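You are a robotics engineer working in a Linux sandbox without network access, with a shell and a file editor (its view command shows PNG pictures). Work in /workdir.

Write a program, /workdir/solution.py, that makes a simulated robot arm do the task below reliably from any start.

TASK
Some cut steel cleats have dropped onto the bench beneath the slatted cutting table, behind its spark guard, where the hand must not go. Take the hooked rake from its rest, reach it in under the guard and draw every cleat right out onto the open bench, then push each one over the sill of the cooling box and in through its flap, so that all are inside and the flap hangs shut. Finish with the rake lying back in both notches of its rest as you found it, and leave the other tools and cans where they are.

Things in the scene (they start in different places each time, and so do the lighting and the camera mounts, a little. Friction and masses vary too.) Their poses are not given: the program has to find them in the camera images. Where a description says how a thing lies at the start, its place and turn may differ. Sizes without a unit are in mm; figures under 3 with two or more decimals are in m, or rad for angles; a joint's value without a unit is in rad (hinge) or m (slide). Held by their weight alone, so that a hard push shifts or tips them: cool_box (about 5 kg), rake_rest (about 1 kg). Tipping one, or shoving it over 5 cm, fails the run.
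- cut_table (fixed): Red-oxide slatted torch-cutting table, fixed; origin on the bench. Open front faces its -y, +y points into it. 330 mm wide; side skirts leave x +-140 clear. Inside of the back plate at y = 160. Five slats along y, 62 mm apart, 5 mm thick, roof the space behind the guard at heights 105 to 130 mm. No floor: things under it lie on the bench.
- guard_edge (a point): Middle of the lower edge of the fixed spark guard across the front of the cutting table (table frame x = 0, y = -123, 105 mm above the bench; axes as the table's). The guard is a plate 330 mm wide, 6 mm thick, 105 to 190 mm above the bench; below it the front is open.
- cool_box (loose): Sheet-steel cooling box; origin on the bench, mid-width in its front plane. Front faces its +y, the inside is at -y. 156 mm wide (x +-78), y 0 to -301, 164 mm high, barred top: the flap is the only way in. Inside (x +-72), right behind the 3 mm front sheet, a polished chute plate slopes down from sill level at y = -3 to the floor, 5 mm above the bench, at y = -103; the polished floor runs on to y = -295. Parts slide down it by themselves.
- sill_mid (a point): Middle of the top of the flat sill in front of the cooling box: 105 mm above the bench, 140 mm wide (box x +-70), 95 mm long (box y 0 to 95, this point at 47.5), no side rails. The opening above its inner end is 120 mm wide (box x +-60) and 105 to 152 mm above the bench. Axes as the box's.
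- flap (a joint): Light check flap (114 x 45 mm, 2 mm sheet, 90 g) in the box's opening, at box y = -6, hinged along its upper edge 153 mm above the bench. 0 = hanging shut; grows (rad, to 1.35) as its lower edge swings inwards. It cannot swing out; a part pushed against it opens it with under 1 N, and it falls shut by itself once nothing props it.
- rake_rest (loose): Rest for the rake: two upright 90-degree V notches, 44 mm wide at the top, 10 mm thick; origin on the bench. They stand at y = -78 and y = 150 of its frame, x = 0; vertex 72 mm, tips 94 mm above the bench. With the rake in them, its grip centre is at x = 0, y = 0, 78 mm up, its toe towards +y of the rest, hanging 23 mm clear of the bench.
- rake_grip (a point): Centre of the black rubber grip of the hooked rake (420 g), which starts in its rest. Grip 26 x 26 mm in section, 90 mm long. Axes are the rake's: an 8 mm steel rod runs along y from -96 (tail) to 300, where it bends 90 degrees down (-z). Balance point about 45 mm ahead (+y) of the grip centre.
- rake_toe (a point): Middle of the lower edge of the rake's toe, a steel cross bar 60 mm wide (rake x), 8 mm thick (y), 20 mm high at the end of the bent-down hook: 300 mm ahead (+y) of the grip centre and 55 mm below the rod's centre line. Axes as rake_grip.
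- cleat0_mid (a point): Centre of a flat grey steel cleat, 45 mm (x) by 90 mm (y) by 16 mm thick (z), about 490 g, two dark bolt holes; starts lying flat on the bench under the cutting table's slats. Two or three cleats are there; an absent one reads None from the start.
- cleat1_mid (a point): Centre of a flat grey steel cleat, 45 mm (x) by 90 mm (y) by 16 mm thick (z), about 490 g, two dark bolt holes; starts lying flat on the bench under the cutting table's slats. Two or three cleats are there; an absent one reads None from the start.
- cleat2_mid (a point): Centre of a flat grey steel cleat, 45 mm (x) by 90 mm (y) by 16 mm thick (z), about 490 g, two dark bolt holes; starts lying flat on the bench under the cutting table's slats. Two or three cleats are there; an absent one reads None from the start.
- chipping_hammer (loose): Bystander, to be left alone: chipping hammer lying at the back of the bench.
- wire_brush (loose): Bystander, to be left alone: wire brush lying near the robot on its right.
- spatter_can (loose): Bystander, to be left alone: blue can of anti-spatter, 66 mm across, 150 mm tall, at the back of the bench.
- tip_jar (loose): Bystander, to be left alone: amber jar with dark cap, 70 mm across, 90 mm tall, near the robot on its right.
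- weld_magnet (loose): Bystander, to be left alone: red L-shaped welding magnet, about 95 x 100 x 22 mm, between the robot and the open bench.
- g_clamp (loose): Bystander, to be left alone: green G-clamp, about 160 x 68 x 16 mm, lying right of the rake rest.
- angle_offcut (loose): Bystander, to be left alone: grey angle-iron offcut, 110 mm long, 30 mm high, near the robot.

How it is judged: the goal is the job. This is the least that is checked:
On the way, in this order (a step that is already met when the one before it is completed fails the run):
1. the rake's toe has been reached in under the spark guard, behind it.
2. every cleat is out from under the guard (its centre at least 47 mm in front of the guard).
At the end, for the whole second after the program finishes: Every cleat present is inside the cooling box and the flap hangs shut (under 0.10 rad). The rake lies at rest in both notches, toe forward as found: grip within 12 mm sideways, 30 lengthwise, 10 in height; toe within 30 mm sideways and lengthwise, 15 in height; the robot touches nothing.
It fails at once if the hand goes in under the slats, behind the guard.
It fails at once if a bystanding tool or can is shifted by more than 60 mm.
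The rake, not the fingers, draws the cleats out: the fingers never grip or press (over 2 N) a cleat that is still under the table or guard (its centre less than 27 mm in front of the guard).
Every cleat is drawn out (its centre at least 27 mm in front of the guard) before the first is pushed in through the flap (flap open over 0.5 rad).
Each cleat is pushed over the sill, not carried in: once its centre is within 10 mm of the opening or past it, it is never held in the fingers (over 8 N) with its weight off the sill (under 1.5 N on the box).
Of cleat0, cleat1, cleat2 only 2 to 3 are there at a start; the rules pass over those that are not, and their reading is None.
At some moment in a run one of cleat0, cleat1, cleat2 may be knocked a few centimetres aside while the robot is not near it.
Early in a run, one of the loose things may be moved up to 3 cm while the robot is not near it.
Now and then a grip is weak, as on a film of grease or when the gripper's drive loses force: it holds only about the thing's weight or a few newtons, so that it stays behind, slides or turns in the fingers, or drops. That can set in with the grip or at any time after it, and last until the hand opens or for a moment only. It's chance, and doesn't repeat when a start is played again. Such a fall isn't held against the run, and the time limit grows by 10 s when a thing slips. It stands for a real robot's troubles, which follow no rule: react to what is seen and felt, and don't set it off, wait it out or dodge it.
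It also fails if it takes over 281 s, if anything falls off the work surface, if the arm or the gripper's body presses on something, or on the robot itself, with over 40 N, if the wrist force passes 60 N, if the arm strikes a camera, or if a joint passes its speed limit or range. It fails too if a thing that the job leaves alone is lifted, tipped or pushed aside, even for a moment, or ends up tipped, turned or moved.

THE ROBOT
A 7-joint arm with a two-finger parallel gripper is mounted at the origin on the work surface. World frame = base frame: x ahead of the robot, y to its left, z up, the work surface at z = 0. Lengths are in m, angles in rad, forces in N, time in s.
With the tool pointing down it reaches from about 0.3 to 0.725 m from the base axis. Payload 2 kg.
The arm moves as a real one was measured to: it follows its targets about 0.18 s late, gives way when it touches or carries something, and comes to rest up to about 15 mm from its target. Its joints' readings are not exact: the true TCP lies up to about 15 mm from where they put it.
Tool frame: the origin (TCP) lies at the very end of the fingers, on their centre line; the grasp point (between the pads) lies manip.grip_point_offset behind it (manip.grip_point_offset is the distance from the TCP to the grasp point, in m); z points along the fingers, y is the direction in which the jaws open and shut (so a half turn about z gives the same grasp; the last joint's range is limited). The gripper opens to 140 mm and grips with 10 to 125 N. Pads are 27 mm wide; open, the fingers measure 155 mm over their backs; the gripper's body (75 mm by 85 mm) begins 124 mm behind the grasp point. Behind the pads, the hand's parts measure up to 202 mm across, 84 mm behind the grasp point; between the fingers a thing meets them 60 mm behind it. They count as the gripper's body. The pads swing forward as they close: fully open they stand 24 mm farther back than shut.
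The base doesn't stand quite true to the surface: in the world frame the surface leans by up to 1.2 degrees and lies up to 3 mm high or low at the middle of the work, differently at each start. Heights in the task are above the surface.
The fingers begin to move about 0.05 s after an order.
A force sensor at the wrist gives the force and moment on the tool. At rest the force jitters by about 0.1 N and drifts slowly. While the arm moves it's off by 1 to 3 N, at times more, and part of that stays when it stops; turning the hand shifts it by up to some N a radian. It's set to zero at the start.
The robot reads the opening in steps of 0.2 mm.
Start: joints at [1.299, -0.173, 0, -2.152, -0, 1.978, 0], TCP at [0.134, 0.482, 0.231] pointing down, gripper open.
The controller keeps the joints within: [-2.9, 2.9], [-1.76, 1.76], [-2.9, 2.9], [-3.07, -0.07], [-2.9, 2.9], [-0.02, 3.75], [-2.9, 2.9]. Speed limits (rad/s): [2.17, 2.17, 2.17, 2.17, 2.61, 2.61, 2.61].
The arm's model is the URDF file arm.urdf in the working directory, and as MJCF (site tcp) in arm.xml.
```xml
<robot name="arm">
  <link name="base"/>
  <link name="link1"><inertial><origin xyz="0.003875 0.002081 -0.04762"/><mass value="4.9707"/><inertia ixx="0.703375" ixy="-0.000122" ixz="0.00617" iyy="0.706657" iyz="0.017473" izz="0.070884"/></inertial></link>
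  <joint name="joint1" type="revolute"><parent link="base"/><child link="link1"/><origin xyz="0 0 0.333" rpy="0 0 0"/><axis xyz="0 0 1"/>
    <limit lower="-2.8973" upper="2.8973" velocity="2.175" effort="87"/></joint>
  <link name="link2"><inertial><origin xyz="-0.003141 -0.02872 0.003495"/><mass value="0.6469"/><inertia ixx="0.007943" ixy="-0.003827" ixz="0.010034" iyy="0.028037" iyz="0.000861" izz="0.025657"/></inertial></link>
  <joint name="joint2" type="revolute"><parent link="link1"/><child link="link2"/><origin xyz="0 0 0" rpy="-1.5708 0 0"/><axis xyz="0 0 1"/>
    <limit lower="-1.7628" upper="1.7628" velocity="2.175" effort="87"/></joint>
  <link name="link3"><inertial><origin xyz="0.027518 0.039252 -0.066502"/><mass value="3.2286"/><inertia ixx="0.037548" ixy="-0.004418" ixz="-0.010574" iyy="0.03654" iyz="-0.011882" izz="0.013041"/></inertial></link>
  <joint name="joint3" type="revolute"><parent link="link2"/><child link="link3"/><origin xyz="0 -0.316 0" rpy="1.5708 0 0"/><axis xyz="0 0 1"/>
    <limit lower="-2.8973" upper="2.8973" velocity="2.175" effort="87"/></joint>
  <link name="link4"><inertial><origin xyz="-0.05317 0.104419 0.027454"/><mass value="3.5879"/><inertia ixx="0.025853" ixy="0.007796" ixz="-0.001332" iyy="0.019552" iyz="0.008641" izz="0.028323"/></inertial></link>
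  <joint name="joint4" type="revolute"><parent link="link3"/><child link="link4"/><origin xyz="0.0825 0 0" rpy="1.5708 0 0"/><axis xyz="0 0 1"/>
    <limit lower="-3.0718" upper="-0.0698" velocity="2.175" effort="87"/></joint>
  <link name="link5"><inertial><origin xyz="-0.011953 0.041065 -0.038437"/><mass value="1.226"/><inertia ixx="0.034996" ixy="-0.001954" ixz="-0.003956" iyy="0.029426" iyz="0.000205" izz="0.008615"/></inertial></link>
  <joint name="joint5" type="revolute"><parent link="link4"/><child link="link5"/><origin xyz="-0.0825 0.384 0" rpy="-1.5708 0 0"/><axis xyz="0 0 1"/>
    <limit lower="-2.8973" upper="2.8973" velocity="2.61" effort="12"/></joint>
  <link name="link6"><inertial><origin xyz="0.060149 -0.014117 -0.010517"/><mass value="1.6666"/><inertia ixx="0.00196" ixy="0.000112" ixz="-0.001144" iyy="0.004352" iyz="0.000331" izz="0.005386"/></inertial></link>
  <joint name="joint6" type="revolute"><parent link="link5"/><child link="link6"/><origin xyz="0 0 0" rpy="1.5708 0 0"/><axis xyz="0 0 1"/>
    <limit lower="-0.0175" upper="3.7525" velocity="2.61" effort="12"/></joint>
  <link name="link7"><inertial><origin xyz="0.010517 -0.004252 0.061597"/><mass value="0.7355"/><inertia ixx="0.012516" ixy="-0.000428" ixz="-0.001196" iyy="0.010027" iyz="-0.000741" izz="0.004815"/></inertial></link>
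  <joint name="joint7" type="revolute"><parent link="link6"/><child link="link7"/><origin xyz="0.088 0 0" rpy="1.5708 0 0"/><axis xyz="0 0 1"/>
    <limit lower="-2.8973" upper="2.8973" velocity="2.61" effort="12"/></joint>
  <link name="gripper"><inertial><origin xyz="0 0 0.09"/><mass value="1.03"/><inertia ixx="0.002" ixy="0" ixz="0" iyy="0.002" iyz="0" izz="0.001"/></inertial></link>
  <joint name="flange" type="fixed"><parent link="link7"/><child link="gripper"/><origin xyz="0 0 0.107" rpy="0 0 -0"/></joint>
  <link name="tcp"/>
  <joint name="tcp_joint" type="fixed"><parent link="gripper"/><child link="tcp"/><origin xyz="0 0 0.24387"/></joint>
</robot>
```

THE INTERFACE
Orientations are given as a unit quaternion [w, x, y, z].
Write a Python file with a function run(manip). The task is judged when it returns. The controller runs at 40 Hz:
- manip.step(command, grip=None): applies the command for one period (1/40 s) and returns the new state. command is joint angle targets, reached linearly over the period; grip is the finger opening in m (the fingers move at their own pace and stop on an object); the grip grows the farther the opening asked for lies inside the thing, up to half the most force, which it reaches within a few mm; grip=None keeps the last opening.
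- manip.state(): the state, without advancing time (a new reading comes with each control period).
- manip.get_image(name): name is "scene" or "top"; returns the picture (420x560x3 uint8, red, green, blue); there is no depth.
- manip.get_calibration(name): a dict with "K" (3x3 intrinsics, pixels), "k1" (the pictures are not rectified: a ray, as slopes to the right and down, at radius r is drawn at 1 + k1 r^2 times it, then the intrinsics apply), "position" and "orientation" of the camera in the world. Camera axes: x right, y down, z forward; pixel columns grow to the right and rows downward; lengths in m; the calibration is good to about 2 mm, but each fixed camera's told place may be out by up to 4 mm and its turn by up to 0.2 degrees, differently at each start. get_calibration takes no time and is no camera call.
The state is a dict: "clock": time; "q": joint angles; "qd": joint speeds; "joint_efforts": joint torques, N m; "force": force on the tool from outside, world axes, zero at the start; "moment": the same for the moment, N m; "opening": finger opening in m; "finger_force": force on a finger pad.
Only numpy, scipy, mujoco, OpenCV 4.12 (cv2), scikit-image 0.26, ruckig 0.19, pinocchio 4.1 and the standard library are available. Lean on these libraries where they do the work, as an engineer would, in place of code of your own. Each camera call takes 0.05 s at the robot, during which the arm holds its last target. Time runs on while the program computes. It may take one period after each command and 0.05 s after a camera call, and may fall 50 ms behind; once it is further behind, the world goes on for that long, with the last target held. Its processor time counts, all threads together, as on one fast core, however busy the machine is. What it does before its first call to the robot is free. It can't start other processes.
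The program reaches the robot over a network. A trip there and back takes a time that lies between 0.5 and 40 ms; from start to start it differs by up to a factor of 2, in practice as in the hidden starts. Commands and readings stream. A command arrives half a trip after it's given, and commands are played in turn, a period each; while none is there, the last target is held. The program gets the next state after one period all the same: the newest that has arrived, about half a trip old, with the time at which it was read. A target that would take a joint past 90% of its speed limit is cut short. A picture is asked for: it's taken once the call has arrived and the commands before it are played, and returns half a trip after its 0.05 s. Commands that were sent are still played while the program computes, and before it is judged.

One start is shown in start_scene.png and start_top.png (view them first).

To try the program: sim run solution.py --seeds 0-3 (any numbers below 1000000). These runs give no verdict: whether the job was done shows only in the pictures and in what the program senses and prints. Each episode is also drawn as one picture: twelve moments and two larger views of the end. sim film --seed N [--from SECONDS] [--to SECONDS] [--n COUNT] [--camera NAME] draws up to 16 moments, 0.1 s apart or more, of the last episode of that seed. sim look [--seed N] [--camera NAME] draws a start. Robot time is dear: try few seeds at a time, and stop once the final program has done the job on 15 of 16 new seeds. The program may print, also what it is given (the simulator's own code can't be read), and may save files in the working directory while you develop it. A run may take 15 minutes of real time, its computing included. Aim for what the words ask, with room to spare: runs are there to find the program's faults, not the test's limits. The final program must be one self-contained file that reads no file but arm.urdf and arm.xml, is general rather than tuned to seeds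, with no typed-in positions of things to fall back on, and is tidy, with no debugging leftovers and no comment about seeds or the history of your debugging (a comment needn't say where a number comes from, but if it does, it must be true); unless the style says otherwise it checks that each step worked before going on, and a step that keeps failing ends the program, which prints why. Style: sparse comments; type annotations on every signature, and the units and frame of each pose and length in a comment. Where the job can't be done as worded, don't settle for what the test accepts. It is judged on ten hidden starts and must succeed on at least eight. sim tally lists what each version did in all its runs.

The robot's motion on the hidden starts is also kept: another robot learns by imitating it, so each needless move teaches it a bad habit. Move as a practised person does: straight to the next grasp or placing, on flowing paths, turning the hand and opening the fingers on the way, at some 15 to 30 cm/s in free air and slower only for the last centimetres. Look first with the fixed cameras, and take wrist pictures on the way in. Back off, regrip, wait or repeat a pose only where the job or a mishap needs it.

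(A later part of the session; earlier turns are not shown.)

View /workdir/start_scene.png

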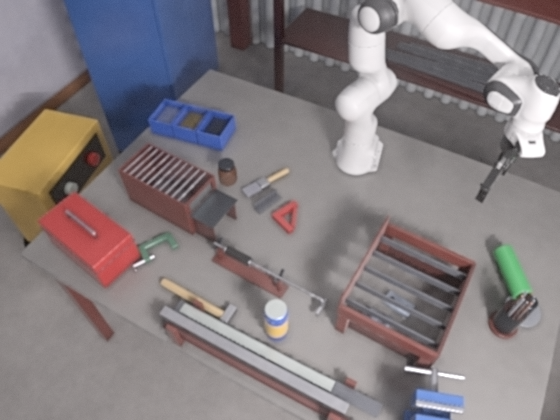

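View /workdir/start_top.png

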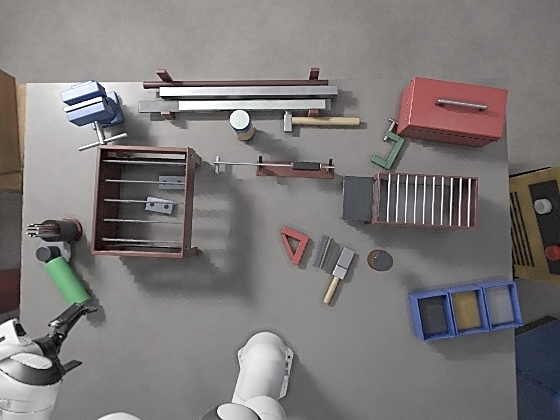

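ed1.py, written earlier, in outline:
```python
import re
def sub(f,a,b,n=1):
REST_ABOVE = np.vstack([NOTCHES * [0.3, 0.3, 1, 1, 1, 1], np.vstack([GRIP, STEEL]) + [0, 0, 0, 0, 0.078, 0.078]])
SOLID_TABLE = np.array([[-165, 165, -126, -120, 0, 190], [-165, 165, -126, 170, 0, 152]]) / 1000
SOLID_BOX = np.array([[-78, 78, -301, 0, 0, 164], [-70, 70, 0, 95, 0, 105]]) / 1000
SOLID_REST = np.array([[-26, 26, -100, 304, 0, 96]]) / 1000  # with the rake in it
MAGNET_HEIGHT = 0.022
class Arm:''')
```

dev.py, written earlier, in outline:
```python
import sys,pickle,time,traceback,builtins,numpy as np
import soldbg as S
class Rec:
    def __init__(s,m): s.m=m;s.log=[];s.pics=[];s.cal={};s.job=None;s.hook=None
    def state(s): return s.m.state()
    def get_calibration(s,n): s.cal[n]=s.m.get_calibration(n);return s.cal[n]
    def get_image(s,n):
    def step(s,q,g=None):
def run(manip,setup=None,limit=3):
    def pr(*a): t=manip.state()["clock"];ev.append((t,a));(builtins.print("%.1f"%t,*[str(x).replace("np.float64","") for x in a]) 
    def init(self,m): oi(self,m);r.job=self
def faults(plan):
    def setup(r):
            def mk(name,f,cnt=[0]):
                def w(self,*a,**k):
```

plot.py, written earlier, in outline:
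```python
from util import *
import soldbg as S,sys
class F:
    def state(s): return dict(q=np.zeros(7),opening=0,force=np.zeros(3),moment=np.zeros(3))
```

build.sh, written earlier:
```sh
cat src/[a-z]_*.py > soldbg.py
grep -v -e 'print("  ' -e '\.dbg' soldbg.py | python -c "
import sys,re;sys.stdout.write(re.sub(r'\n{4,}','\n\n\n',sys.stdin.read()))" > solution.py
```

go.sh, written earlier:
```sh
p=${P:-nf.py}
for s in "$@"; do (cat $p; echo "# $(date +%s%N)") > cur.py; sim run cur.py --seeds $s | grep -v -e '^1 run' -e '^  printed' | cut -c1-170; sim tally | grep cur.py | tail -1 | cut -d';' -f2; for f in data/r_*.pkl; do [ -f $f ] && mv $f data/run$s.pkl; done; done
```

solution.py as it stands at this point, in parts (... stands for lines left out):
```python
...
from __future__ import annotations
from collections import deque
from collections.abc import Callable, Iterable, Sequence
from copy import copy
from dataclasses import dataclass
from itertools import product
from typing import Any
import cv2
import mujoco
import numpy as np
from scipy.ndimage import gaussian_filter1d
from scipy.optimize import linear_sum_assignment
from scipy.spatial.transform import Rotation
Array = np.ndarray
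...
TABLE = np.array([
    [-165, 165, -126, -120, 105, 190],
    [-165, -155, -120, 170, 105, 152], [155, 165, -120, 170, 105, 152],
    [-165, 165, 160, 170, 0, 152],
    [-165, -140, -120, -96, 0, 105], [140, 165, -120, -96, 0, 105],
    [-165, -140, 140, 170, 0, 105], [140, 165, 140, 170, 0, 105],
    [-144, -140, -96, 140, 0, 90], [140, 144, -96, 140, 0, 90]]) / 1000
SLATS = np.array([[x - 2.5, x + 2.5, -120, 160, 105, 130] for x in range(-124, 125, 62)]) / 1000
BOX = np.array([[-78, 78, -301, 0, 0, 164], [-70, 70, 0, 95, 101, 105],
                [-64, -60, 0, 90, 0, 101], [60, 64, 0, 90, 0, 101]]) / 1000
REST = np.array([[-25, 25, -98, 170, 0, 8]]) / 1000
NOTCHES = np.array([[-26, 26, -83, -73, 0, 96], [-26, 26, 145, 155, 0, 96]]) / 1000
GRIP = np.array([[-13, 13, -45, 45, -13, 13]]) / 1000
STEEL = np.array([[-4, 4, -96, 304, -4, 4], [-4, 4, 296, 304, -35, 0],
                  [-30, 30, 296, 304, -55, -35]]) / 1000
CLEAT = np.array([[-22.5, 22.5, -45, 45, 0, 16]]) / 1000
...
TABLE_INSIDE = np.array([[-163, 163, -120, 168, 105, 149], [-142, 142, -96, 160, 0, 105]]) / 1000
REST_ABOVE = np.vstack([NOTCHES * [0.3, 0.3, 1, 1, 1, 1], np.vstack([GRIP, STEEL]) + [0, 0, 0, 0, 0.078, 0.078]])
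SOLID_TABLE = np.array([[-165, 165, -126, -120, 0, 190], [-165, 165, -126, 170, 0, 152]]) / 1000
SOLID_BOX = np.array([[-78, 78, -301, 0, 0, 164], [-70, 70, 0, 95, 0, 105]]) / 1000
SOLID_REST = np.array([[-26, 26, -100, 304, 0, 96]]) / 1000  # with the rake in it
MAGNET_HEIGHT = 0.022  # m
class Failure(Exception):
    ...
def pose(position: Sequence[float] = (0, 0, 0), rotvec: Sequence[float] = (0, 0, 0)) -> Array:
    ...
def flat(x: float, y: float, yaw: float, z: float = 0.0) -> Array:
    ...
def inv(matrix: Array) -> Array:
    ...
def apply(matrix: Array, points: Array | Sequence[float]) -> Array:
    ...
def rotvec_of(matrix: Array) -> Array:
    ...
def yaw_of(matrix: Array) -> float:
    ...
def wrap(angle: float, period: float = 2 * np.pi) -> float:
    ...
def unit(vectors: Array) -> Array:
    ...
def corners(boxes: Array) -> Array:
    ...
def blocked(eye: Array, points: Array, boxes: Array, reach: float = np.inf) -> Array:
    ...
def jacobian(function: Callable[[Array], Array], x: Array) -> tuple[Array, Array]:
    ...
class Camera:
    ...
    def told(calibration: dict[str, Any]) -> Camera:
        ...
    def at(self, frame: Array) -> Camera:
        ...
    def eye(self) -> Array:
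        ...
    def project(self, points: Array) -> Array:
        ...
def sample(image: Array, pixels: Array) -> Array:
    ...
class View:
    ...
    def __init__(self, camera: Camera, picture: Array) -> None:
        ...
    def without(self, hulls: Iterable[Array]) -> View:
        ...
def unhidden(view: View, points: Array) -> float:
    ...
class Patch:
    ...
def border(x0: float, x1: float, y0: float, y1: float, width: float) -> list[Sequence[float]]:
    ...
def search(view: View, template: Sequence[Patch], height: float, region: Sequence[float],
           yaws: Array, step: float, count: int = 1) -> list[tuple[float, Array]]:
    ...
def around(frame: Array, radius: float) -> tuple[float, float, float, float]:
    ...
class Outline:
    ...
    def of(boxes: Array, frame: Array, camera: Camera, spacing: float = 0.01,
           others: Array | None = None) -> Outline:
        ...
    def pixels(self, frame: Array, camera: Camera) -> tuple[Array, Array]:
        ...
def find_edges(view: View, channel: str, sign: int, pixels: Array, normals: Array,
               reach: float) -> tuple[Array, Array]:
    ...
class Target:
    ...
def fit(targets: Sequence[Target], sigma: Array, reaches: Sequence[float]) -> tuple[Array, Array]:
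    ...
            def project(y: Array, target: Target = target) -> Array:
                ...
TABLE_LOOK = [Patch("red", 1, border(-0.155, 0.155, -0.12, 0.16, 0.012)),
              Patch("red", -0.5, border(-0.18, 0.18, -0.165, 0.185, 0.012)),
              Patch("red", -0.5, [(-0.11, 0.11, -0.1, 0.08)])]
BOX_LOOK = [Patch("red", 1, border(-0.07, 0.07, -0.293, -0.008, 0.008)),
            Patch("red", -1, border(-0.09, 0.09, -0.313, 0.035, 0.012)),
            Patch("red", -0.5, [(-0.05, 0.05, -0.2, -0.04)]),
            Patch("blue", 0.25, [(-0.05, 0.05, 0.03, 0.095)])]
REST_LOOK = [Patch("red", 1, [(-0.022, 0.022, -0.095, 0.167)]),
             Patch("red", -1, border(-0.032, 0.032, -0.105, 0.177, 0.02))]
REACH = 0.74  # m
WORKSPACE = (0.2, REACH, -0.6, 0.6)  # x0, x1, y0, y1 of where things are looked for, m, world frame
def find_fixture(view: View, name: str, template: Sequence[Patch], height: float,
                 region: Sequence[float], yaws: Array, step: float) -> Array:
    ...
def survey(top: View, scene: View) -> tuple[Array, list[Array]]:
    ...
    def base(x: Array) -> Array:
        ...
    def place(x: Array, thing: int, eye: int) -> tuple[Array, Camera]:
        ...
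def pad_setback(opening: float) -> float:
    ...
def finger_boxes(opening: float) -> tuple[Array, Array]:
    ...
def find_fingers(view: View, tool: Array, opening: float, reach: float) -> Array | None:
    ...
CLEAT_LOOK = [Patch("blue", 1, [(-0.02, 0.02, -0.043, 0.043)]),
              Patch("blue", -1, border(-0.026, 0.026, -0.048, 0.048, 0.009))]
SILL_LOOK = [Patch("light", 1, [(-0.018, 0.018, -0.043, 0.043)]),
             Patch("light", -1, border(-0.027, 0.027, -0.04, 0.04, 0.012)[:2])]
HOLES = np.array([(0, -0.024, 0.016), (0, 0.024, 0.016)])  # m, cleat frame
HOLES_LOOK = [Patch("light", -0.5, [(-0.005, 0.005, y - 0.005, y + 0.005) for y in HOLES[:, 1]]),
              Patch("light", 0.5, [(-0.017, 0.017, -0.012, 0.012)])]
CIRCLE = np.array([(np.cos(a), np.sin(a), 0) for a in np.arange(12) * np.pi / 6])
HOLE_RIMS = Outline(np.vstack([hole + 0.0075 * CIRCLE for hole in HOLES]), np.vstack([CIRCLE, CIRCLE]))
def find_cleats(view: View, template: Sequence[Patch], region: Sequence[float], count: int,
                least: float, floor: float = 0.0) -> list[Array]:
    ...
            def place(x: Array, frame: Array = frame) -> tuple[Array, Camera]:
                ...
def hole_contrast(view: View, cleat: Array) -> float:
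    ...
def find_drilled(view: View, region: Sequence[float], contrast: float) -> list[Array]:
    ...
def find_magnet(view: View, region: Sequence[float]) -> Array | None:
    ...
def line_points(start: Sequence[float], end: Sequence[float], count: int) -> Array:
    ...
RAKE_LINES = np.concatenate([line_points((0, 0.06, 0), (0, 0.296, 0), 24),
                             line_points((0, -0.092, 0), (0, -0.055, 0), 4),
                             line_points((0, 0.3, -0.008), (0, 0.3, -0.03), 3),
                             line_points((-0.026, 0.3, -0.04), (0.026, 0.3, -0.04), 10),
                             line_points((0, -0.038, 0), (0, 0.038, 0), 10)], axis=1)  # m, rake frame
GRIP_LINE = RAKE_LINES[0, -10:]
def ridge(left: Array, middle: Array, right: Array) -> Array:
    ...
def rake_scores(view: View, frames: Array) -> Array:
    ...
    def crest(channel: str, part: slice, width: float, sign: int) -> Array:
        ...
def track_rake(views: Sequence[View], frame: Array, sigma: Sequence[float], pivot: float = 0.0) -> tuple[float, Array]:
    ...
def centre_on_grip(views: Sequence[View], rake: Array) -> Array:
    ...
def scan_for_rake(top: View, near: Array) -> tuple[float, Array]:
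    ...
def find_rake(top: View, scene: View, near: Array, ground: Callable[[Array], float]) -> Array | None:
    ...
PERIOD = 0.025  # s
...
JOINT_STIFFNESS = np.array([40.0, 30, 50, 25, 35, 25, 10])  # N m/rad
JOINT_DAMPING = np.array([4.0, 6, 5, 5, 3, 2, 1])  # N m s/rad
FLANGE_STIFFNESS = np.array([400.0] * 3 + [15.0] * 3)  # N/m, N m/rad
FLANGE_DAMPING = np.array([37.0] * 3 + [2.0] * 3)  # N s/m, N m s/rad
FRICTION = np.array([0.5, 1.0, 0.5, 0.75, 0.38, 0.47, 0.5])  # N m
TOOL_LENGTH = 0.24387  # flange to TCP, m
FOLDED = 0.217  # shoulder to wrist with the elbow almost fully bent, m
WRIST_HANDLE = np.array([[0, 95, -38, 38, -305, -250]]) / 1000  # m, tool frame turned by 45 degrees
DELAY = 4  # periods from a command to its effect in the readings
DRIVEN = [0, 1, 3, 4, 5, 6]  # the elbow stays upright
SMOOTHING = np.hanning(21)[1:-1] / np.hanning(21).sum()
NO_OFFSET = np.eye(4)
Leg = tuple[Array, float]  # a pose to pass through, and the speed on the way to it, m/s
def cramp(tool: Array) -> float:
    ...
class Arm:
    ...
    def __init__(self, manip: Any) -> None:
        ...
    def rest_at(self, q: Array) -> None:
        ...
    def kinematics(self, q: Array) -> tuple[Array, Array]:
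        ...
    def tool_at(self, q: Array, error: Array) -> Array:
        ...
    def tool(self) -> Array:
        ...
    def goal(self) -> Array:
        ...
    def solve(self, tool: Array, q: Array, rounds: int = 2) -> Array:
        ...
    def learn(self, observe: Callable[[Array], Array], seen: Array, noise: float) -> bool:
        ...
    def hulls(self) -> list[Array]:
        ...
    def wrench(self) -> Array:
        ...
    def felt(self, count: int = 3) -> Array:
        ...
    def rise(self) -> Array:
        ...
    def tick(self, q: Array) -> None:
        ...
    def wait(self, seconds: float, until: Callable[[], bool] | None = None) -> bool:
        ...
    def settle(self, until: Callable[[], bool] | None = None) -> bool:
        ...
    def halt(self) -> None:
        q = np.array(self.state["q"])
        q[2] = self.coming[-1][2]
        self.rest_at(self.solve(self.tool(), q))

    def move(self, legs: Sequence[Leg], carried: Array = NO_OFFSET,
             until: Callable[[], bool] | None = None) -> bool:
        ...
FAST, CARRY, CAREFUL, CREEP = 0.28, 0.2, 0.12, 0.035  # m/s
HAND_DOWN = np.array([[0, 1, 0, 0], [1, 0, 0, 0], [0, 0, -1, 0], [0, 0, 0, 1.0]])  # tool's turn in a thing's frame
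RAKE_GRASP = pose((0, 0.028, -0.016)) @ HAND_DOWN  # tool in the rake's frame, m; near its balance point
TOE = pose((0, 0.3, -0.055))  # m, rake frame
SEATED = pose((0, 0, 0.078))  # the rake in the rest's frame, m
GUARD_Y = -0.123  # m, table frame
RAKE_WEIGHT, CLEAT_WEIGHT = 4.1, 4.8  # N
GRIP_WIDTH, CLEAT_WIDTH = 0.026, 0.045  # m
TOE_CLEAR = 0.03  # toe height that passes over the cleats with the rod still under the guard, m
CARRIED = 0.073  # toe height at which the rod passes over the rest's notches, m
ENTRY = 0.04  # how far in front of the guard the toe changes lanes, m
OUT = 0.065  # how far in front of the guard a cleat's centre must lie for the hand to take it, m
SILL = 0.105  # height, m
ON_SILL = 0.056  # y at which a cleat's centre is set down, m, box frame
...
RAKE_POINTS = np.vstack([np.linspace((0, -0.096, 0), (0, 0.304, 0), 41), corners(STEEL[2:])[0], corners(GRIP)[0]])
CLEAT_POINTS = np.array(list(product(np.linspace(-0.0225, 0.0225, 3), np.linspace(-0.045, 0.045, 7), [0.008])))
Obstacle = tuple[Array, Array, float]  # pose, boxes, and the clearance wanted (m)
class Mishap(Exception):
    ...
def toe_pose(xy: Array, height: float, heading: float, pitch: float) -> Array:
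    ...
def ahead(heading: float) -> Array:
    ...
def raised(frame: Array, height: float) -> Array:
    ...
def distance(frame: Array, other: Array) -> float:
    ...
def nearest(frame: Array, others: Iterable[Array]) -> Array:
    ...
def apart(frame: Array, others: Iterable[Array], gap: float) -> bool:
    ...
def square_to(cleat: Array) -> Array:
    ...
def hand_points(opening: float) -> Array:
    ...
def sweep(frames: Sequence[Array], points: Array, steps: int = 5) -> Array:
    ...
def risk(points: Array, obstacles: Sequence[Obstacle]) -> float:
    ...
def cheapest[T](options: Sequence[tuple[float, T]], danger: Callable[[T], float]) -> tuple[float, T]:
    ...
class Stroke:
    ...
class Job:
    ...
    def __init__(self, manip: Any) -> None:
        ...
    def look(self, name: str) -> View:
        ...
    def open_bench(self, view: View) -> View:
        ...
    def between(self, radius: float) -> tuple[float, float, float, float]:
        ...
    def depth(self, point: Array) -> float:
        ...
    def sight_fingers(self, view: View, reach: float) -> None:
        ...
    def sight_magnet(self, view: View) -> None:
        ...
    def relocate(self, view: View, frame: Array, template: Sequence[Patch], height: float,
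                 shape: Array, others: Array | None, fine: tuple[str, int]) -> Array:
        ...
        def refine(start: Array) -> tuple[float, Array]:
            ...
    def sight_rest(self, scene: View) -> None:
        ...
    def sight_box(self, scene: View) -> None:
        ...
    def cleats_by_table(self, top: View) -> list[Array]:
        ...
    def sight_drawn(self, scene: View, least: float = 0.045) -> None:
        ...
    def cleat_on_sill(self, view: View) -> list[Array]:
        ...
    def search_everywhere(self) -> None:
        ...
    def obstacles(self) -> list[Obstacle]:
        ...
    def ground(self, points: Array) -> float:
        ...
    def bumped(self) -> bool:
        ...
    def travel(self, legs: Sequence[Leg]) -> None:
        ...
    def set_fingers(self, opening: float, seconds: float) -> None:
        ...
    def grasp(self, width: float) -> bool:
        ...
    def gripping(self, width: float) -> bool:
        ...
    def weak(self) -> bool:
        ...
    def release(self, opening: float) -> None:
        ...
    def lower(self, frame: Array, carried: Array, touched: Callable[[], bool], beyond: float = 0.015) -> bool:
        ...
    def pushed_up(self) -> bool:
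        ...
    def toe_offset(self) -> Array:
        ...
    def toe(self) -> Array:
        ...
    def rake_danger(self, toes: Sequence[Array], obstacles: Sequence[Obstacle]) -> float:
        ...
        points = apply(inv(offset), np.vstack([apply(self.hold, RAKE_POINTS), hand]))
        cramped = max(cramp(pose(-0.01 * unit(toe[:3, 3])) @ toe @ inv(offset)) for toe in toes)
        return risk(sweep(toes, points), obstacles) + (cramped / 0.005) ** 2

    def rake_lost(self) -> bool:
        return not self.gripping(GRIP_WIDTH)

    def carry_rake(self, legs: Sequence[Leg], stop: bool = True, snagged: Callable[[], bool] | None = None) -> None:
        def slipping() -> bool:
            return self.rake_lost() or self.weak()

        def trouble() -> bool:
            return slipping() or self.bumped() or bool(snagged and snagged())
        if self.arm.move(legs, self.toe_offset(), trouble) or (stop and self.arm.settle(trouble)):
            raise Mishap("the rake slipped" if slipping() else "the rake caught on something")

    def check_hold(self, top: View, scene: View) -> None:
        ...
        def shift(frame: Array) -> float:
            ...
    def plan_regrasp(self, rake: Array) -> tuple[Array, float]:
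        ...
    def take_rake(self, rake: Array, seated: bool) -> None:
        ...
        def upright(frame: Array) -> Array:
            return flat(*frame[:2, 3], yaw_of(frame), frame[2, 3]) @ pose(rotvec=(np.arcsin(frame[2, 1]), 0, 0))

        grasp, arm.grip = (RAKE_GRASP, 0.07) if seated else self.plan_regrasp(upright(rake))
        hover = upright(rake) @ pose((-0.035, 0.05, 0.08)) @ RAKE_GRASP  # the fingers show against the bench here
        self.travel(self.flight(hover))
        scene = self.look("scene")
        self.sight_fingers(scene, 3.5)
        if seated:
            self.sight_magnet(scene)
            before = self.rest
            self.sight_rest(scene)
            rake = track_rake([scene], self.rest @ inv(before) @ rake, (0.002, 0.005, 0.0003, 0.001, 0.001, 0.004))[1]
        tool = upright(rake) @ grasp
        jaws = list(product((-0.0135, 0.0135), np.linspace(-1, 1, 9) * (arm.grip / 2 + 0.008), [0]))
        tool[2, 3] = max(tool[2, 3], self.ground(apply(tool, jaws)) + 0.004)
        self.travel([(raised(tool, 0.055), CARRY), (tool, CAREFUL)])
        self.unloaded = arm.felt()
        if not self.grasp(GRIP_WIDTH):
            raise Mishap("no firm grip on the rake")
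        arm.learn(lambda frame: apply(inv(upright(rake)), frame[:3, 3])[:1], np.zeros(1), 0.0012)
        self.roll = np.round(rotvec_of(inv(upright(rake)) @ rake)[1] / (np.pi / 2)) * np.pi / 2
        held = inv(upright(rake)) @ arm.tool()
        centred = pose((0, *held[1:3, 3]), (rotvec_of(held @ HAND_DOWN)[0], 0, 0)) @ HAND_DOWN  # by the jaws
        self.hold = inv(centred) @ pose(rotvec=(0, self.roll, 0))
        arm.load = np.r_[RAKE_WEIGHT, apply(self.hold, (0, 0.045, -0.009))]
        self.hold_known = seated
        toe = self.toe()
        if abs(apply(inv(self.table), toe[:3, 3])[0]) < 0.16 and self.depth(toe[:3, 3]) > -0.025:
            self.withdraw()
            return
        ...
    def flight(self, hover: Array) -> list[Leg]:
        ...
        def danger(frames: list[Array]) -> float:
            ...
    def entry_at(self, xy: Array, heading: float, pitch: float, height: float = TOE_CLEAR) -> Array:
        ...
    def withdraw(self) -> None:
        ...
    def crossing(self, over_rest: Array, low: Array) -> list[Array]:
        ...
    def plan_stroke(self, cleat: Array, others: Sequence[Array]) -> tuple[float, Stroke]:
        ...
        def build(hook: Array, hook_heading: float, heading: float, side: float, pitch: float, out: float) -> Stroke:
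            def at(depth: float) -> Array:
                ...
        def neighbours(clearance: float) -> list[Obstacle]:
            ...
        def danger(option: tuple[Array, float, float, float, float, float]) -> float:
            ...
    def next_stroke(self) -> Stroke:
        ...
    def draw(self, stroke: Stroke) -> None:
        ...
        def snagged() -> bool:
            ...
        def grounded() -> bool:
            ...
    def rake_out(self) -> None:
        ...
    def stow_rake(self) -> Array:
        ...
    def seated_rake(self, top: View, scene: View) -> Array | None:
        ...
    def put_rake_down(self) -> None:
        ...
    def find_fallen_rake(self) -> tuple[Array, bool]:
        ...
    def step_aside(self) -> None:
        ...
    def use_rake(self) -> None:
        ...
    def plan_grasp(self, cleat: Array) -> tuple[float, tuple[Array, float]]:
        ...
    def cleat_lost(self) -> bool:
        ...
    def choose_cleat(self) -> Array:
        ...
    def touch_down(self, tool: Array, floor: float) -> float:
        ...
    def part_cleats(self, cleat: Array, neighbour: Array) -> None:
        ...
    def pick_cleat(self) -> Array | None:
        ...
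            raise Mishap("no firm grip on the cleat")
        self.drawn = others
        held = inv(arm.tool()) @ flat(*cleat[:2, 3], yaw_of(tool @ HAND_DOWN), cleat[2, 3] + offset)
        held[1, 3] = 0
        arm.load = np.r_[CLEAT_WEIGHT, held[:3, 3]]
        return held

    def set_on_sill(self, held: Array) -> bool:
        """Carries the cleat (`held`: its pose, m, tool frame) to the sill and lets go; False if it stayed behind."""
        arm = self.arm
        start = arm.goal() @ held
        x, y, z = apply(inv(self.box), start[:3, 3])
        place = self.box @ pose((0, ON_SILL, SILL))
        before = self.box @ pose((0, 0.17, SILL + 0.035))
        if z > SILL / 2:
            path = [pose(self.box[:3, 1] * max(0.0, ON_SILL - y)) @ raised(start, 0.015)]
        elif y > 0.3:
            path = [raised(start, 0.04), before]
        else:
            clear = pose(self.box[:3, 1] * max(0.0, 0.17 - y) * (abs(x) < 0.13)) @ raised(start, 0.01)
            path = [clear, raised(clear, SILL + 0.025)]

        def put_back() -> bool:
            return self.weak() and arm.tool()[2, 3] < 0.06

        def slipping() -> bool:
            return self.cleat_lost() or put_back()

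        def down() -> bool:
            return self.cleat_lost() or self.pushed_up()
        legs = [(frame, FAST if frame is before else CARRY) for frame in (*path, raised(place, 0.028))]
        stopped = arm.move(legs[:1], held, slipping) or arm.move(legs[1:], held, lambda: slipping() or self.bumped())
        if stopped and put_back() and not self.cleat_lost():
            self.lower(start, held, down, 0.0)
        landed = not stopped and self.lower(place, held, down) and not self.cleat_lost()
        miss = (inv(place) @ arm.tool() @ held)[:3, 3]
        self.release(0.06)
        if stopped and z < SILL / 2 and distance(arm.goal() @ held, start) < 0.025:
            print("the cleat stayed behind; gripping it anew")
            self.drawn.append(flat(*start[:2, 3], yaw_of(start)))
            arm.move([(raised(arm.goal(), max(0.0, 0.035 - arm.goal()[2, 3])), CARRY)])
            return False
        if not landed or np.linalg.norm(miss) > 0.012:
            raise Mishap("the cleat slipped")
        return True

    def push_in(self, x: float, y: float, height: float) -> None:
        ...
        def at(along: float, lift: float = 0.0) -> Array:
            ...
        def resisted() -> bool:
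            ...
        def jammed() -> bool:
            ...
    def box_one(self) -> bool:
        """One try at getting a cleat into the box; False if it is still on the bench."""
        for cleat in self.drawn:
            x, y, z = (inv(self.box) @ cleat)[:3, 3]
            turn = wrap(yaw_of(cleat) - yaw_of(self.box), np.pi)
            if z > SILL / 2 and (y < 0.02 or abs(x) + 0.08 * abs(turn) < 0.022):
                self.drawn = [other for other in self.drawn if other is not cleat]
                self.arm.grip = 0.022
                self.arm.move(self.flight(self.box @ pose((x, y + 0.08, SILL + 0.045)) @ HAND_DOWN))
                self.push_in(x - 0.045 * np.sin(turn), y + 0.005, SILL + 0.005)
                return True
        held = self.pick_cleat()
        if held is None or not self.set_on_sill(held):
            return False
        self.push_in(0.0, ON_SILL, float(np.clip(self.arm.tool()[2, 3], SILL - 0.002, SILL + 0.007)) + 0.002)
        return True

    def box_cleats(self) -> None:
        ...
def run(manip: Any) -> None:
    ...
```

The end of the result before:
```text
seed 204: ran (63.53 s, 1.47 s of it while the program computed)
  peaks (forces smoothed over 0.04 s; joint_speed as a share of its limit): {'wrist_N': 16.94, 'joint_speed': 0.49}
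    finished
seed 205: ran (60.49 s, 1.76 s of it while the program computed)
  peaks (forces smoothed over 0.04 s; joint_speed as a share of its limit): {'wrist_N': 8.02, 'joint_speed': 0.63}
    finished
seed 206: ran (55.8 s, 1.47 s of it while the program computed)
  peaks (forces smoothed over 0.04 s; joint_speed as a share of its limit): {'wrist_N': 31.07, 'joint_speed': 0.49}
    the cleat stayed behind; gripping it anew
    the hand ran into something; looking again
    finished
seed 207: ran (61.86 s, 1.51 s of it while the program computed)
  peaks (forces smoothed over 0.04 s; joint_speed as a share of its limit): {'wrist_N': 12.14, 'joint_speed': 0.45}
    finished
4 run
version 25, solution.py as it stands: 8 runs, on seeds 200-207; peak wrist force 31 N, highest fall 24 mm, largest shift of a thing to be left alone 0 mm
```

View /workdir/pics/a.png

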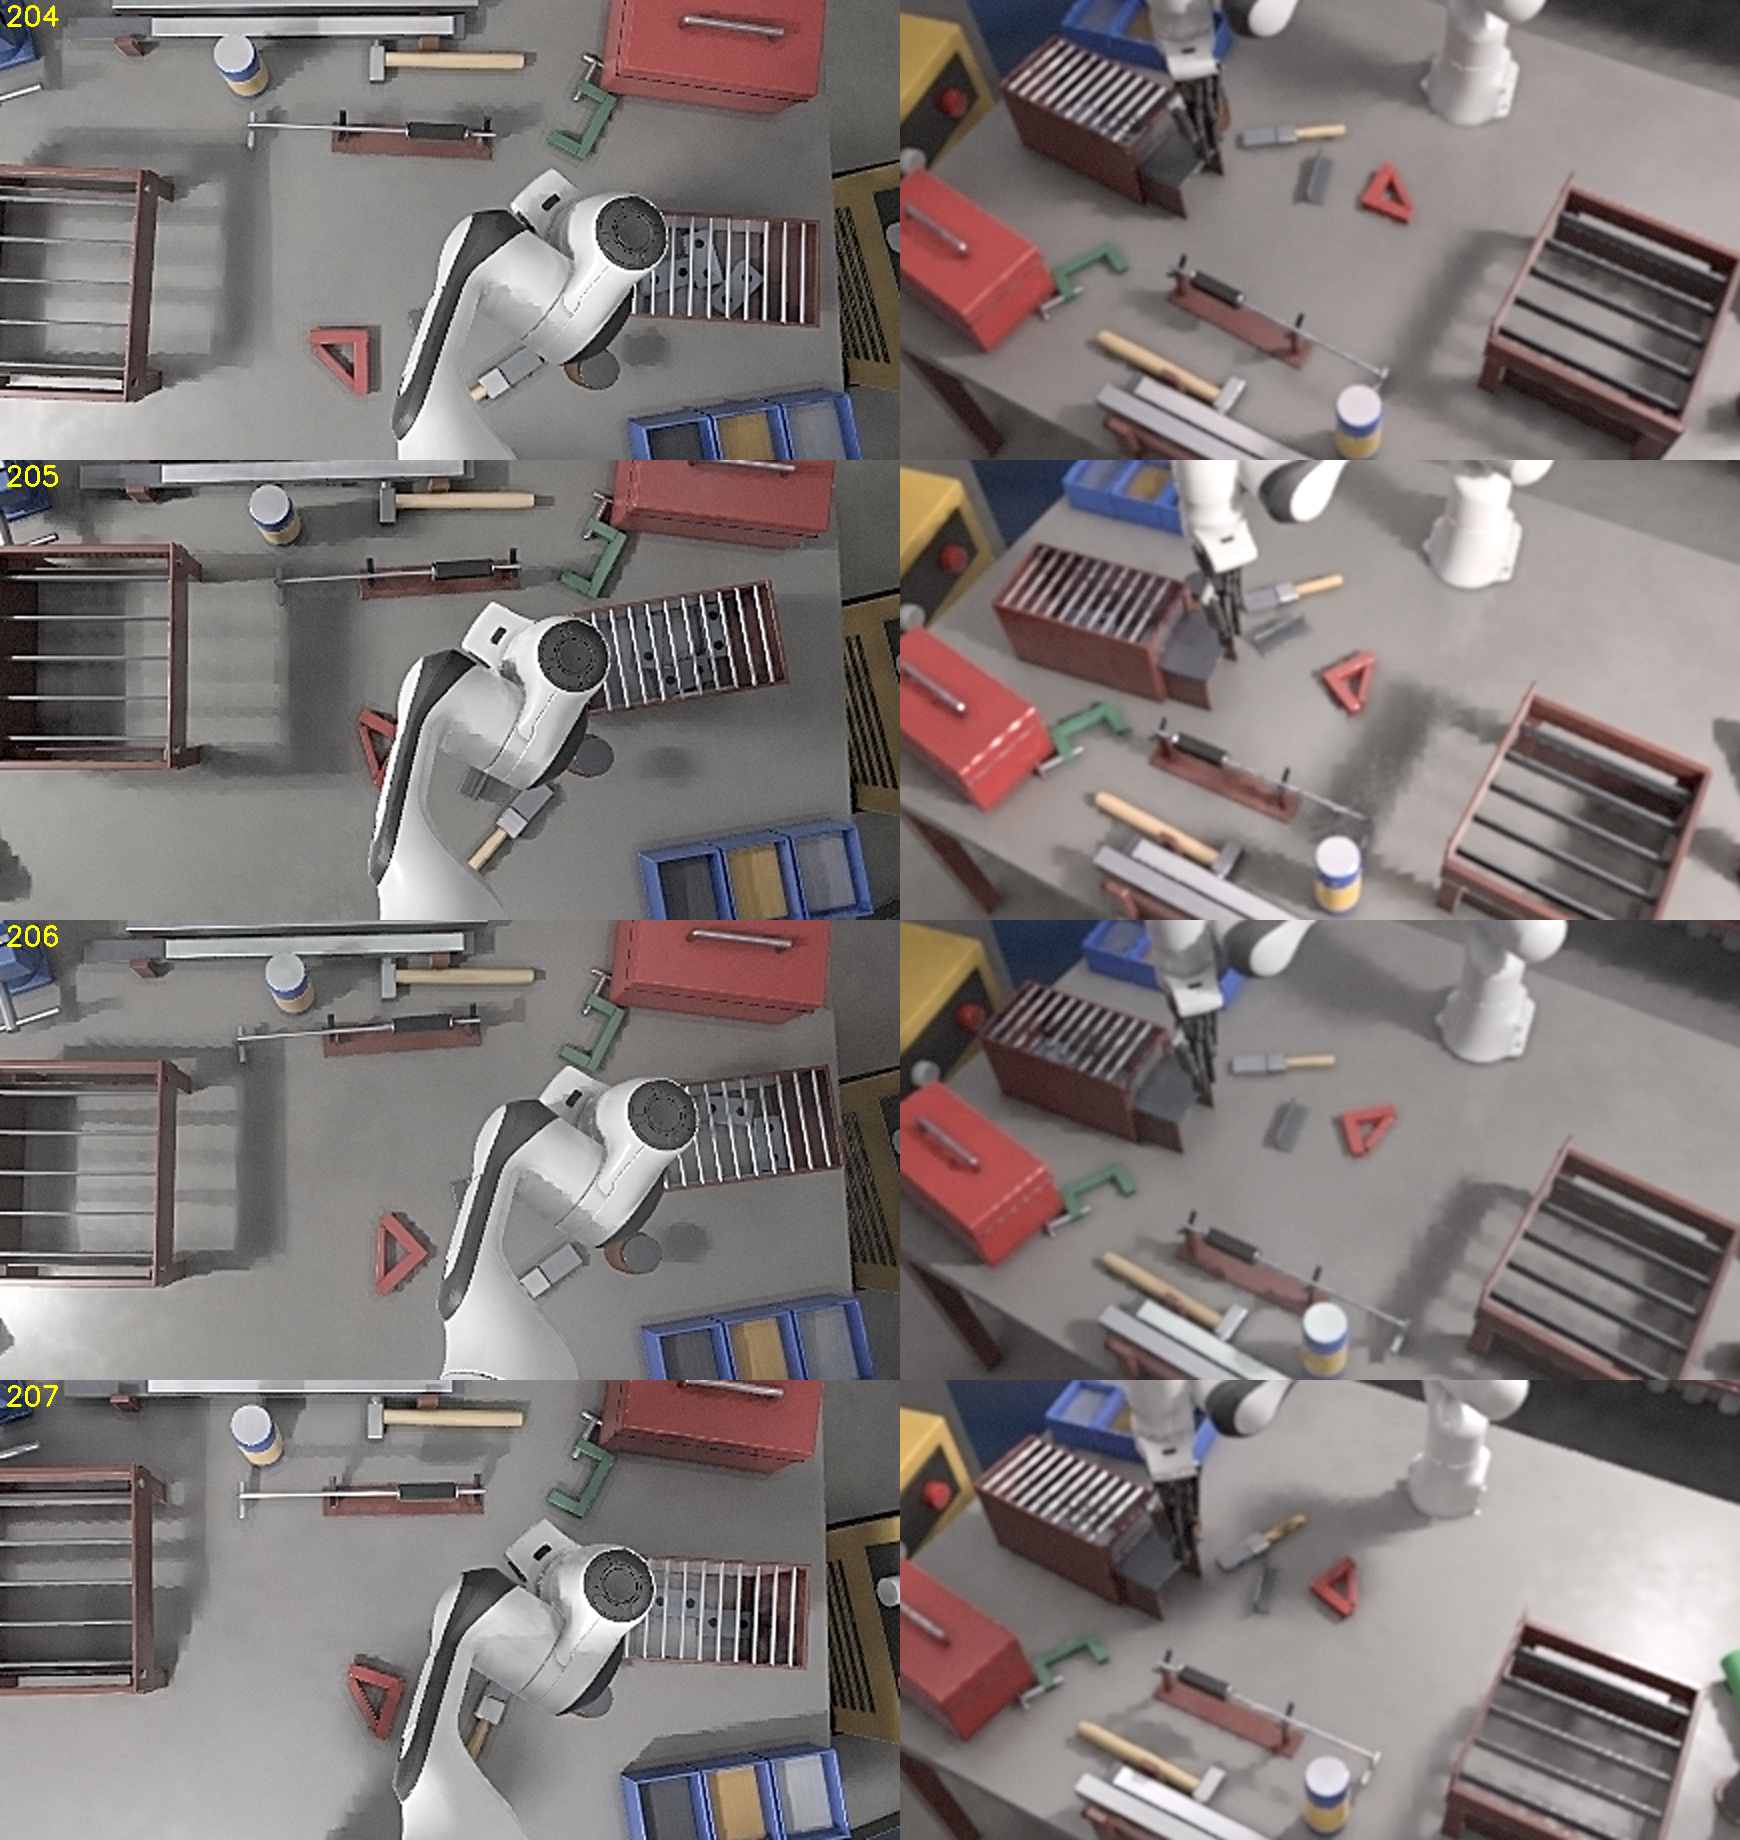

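```bash
cd /workdir && sim film --seed 206 --from 25 --to 46 --n 16 --camera scene
```

```bash
cd /workdir && python plot.py 30 26 30 b; python plot.py 30 39.5 43.5 a;  python -c "
import cv2,numpy as np
a,b=cv2.imread('pics/a.png'),cv2.imread('pics/b.png');cv2.imwrite('pics/a.png',cv2.resize(np.hstack([b,a]),(1900,1200),interpolation=cv2.INTER_AREA))"
```

View /workdir/pics/a.png

```text
picture: /workdir/pics/part_5_206.png
```

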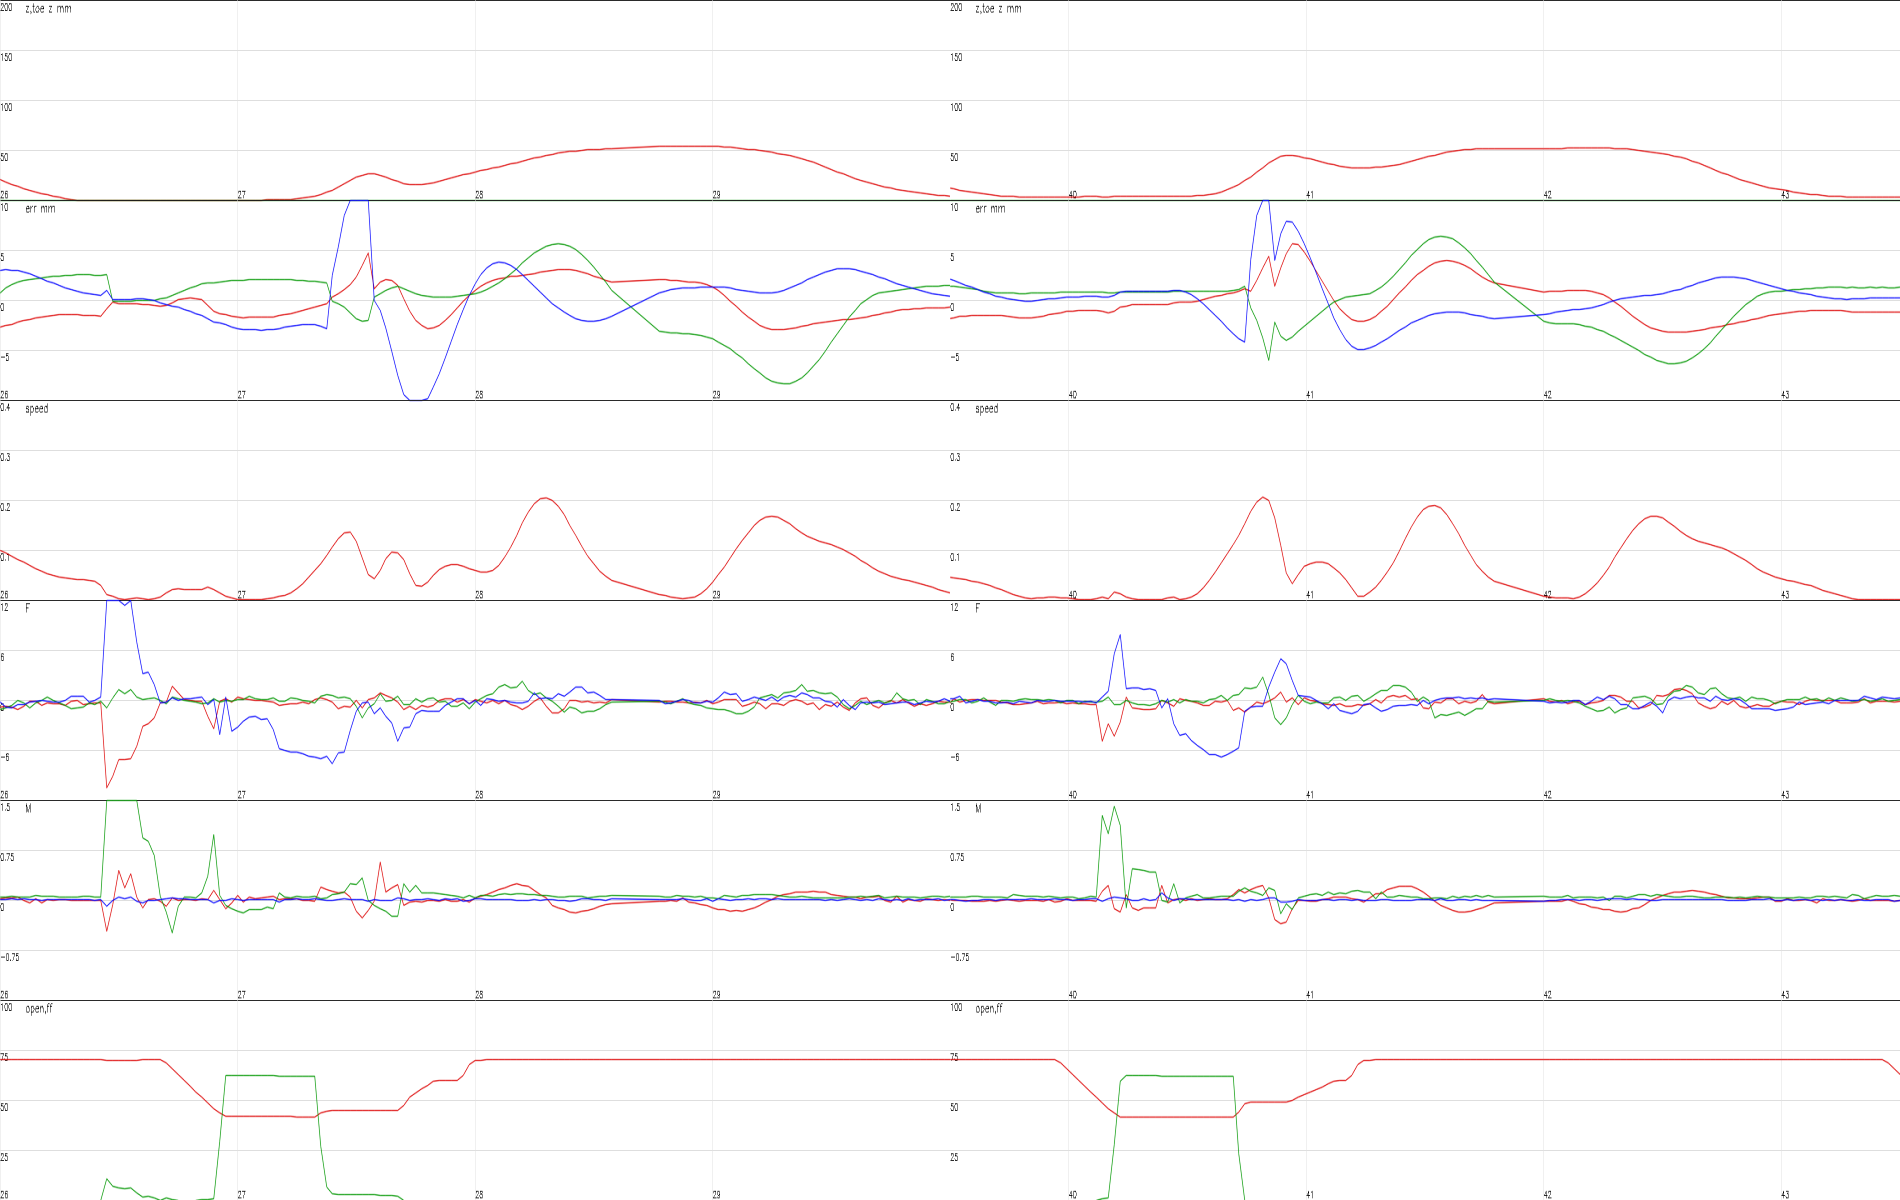

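View /workdir/pics/part_5_206.png

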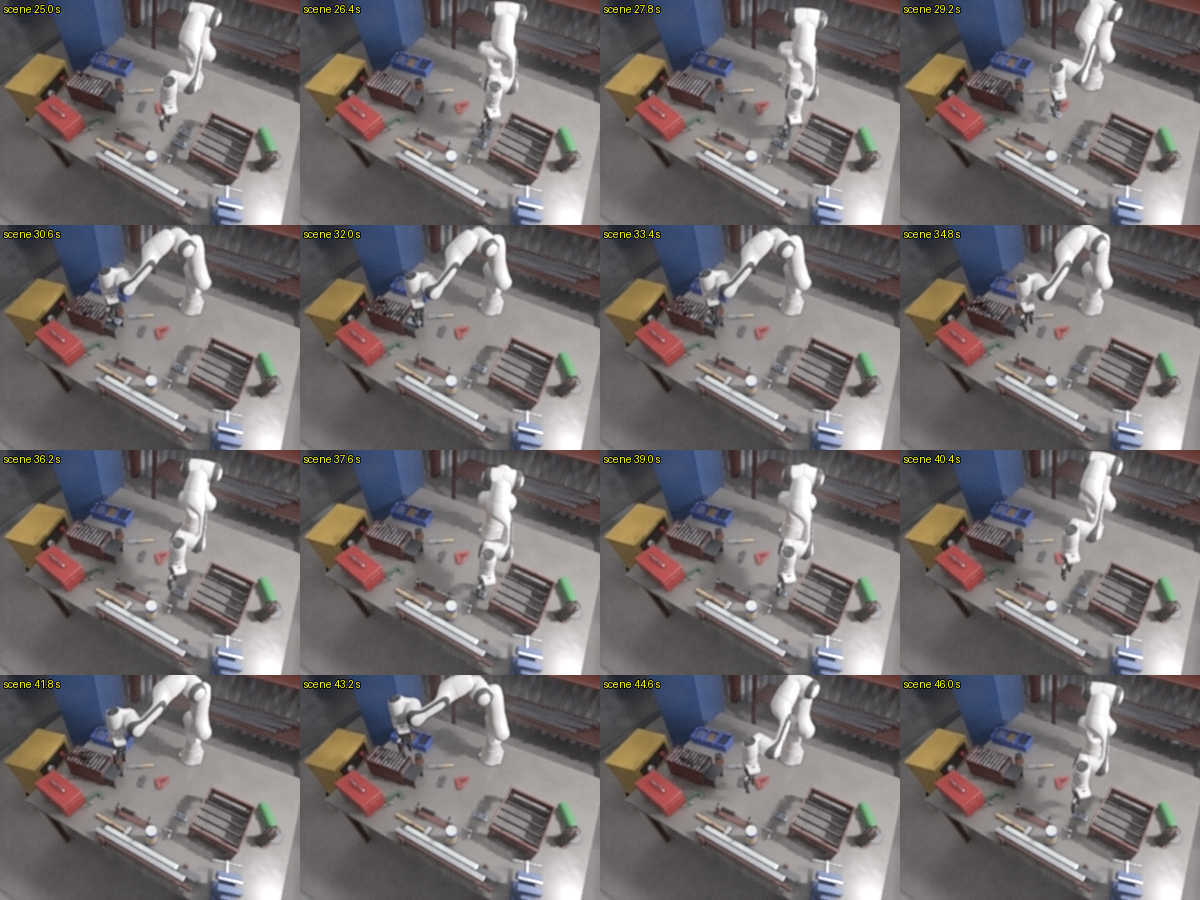

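```bash
cd /workdir && cat > ed16.py <<'E'
from ed1 import *
sub(C,'''        q = np.array(self.state["q"])
        q[2] = self.coming[-1][2]
        self.rest_at(self.solve(self.tool(), q))
''','''        """Stops where the tool is; a rising one goes on a little, or it would overshoot and spring back down."""
        q, tool = np.array(self.state["q"]), self.tool()
        q[2] = self.coming[-1][2]
        earlier, latest = (self.tool_at(self.planned[i], self.error)[2, 3] for i in (-1 - DELAY, -1))
        tool[2, 3] += 1.5 * max(0.0, latest - earlier)
        self.rest_at(self.solve(tool, q))
''')
E
python ed16.py; sh build.sh; python -m pyflakes solution.py; awk 'length>120{print NR": "$0}' solution.py
cat > fb.py <<'E'
import sys
sys.path.insert(0,"/workdir")
import dev
def setup(r):
    dev.faults([("carry_rake",1,0.3,"weak",99),("set_on_sill",1,0.2,"weak",99),("set_on_sill",3,0.1,"drop",0.2)])(r)
def run(manip): dev.run(manip,setup,8)
E
P=fb.py sh go.sh 206 | grep -v -e 'toe touch' -e hold
python - <<'E'
import sys;sys.path.insert(0,"/workdir")
from plot import *
r,L,t,T,G=series(206)
for te,e in r["ev"]:
    if "again" in e or "anew" in e:
        m=(t>te-1)&(t<te+.8);print(e[:40],(T[m,2,3][::3]*1000).round().astype(int),"Fmax",max(np.linalg.norm(l["s"]["force"]) for l,k in zip(L,m) if k).round())
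E
```

```text
seed 206: ran (62.07 s, 1.72 s of it while the program computed)
  peaks (forces smoothed over 0.04 s; joint_speed as a share of its limit): {'wrist_N': 11.71, 'joint_speed': 0.49}
    5.7   grasp [  0.3  27.1 -16.7]
    6.0 INJECT weak
    6.1 the rake slipped; taking it up again
    7.6   seated [0.746 0.747] [-0.5 -3.8  1. ]
    10.2   grasp [  0.1  27.5 -15.6]
    27.0   stow [ 1.  -0.9  0.7]
    28.4   seated [0.729 0.732] [0.5 0.6 0.1]
    30.2   pick 0.0 [ 0.1 -0.1] 0.07
    31.8   touch -4.6
    32.6 INJECT weak
    32.9   sill [  1.  548.2 -66.6]
    33.2 the cleat stayed behind; gripping it anew
    34.0   pick 0.0 [-6.2  5.1] 0.07
    36.4   sill [ -4.1 555.4 -94.2]
    36.6 the cleat stayed behind; gripping it anew
    37.6   pick 0.0 [2.8 2.1] 0.07
    39.6 INJECT drop
    40.0   sill [  0.3 555.8 -85.8]
    40.2 the cleat stayed behind; gripping it anew
    41.1   pick 0.0 [2.9 2.3] 0.07
    46.3   sill [ 0.4 -1.8 -0.9]
    49.0   drag 29 True
    51.6   pick 0.0 [ 0.2 -0.1] 0.07
    56.8   sill [ 0.2 -1.7 -1.3]
    59.5   drag 31 True
    60.5 finished
seed 206 drawn, picture: /workdir/pics/film_59_206.png
 peak wrist force 12 N, highest fall 24 mm, largest shift of a thing to be left alone 0 mm
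('the rake slipped; taking it up again', [65 64 63 63 62 62 62 63 61 62 62 63 66 71 78 86 93 94 90 88 88 92 96 99] Fmax 9.0
('the cleat stayed behind; gripping it a [-1  0 -1 -1  0  1  6 13 23 34 40 39 36 36 37 39 41 43 45 48 50 52 52 53] Fmax 7.0
('the cleat stayed behind; gripping it a [ 4  4  4  4  4  4  4  6 10 14 16 15 15 15 15 15 15 18 23 31 39 45 49 52] Fmax 10.0
('the cleat stayed behind; gripping it a [ 3  3  4  4  4  4  4  8 16 22 24 22 22 22 22 22 23 26 32 39 45 49 51 52] Fmax 9.0
```

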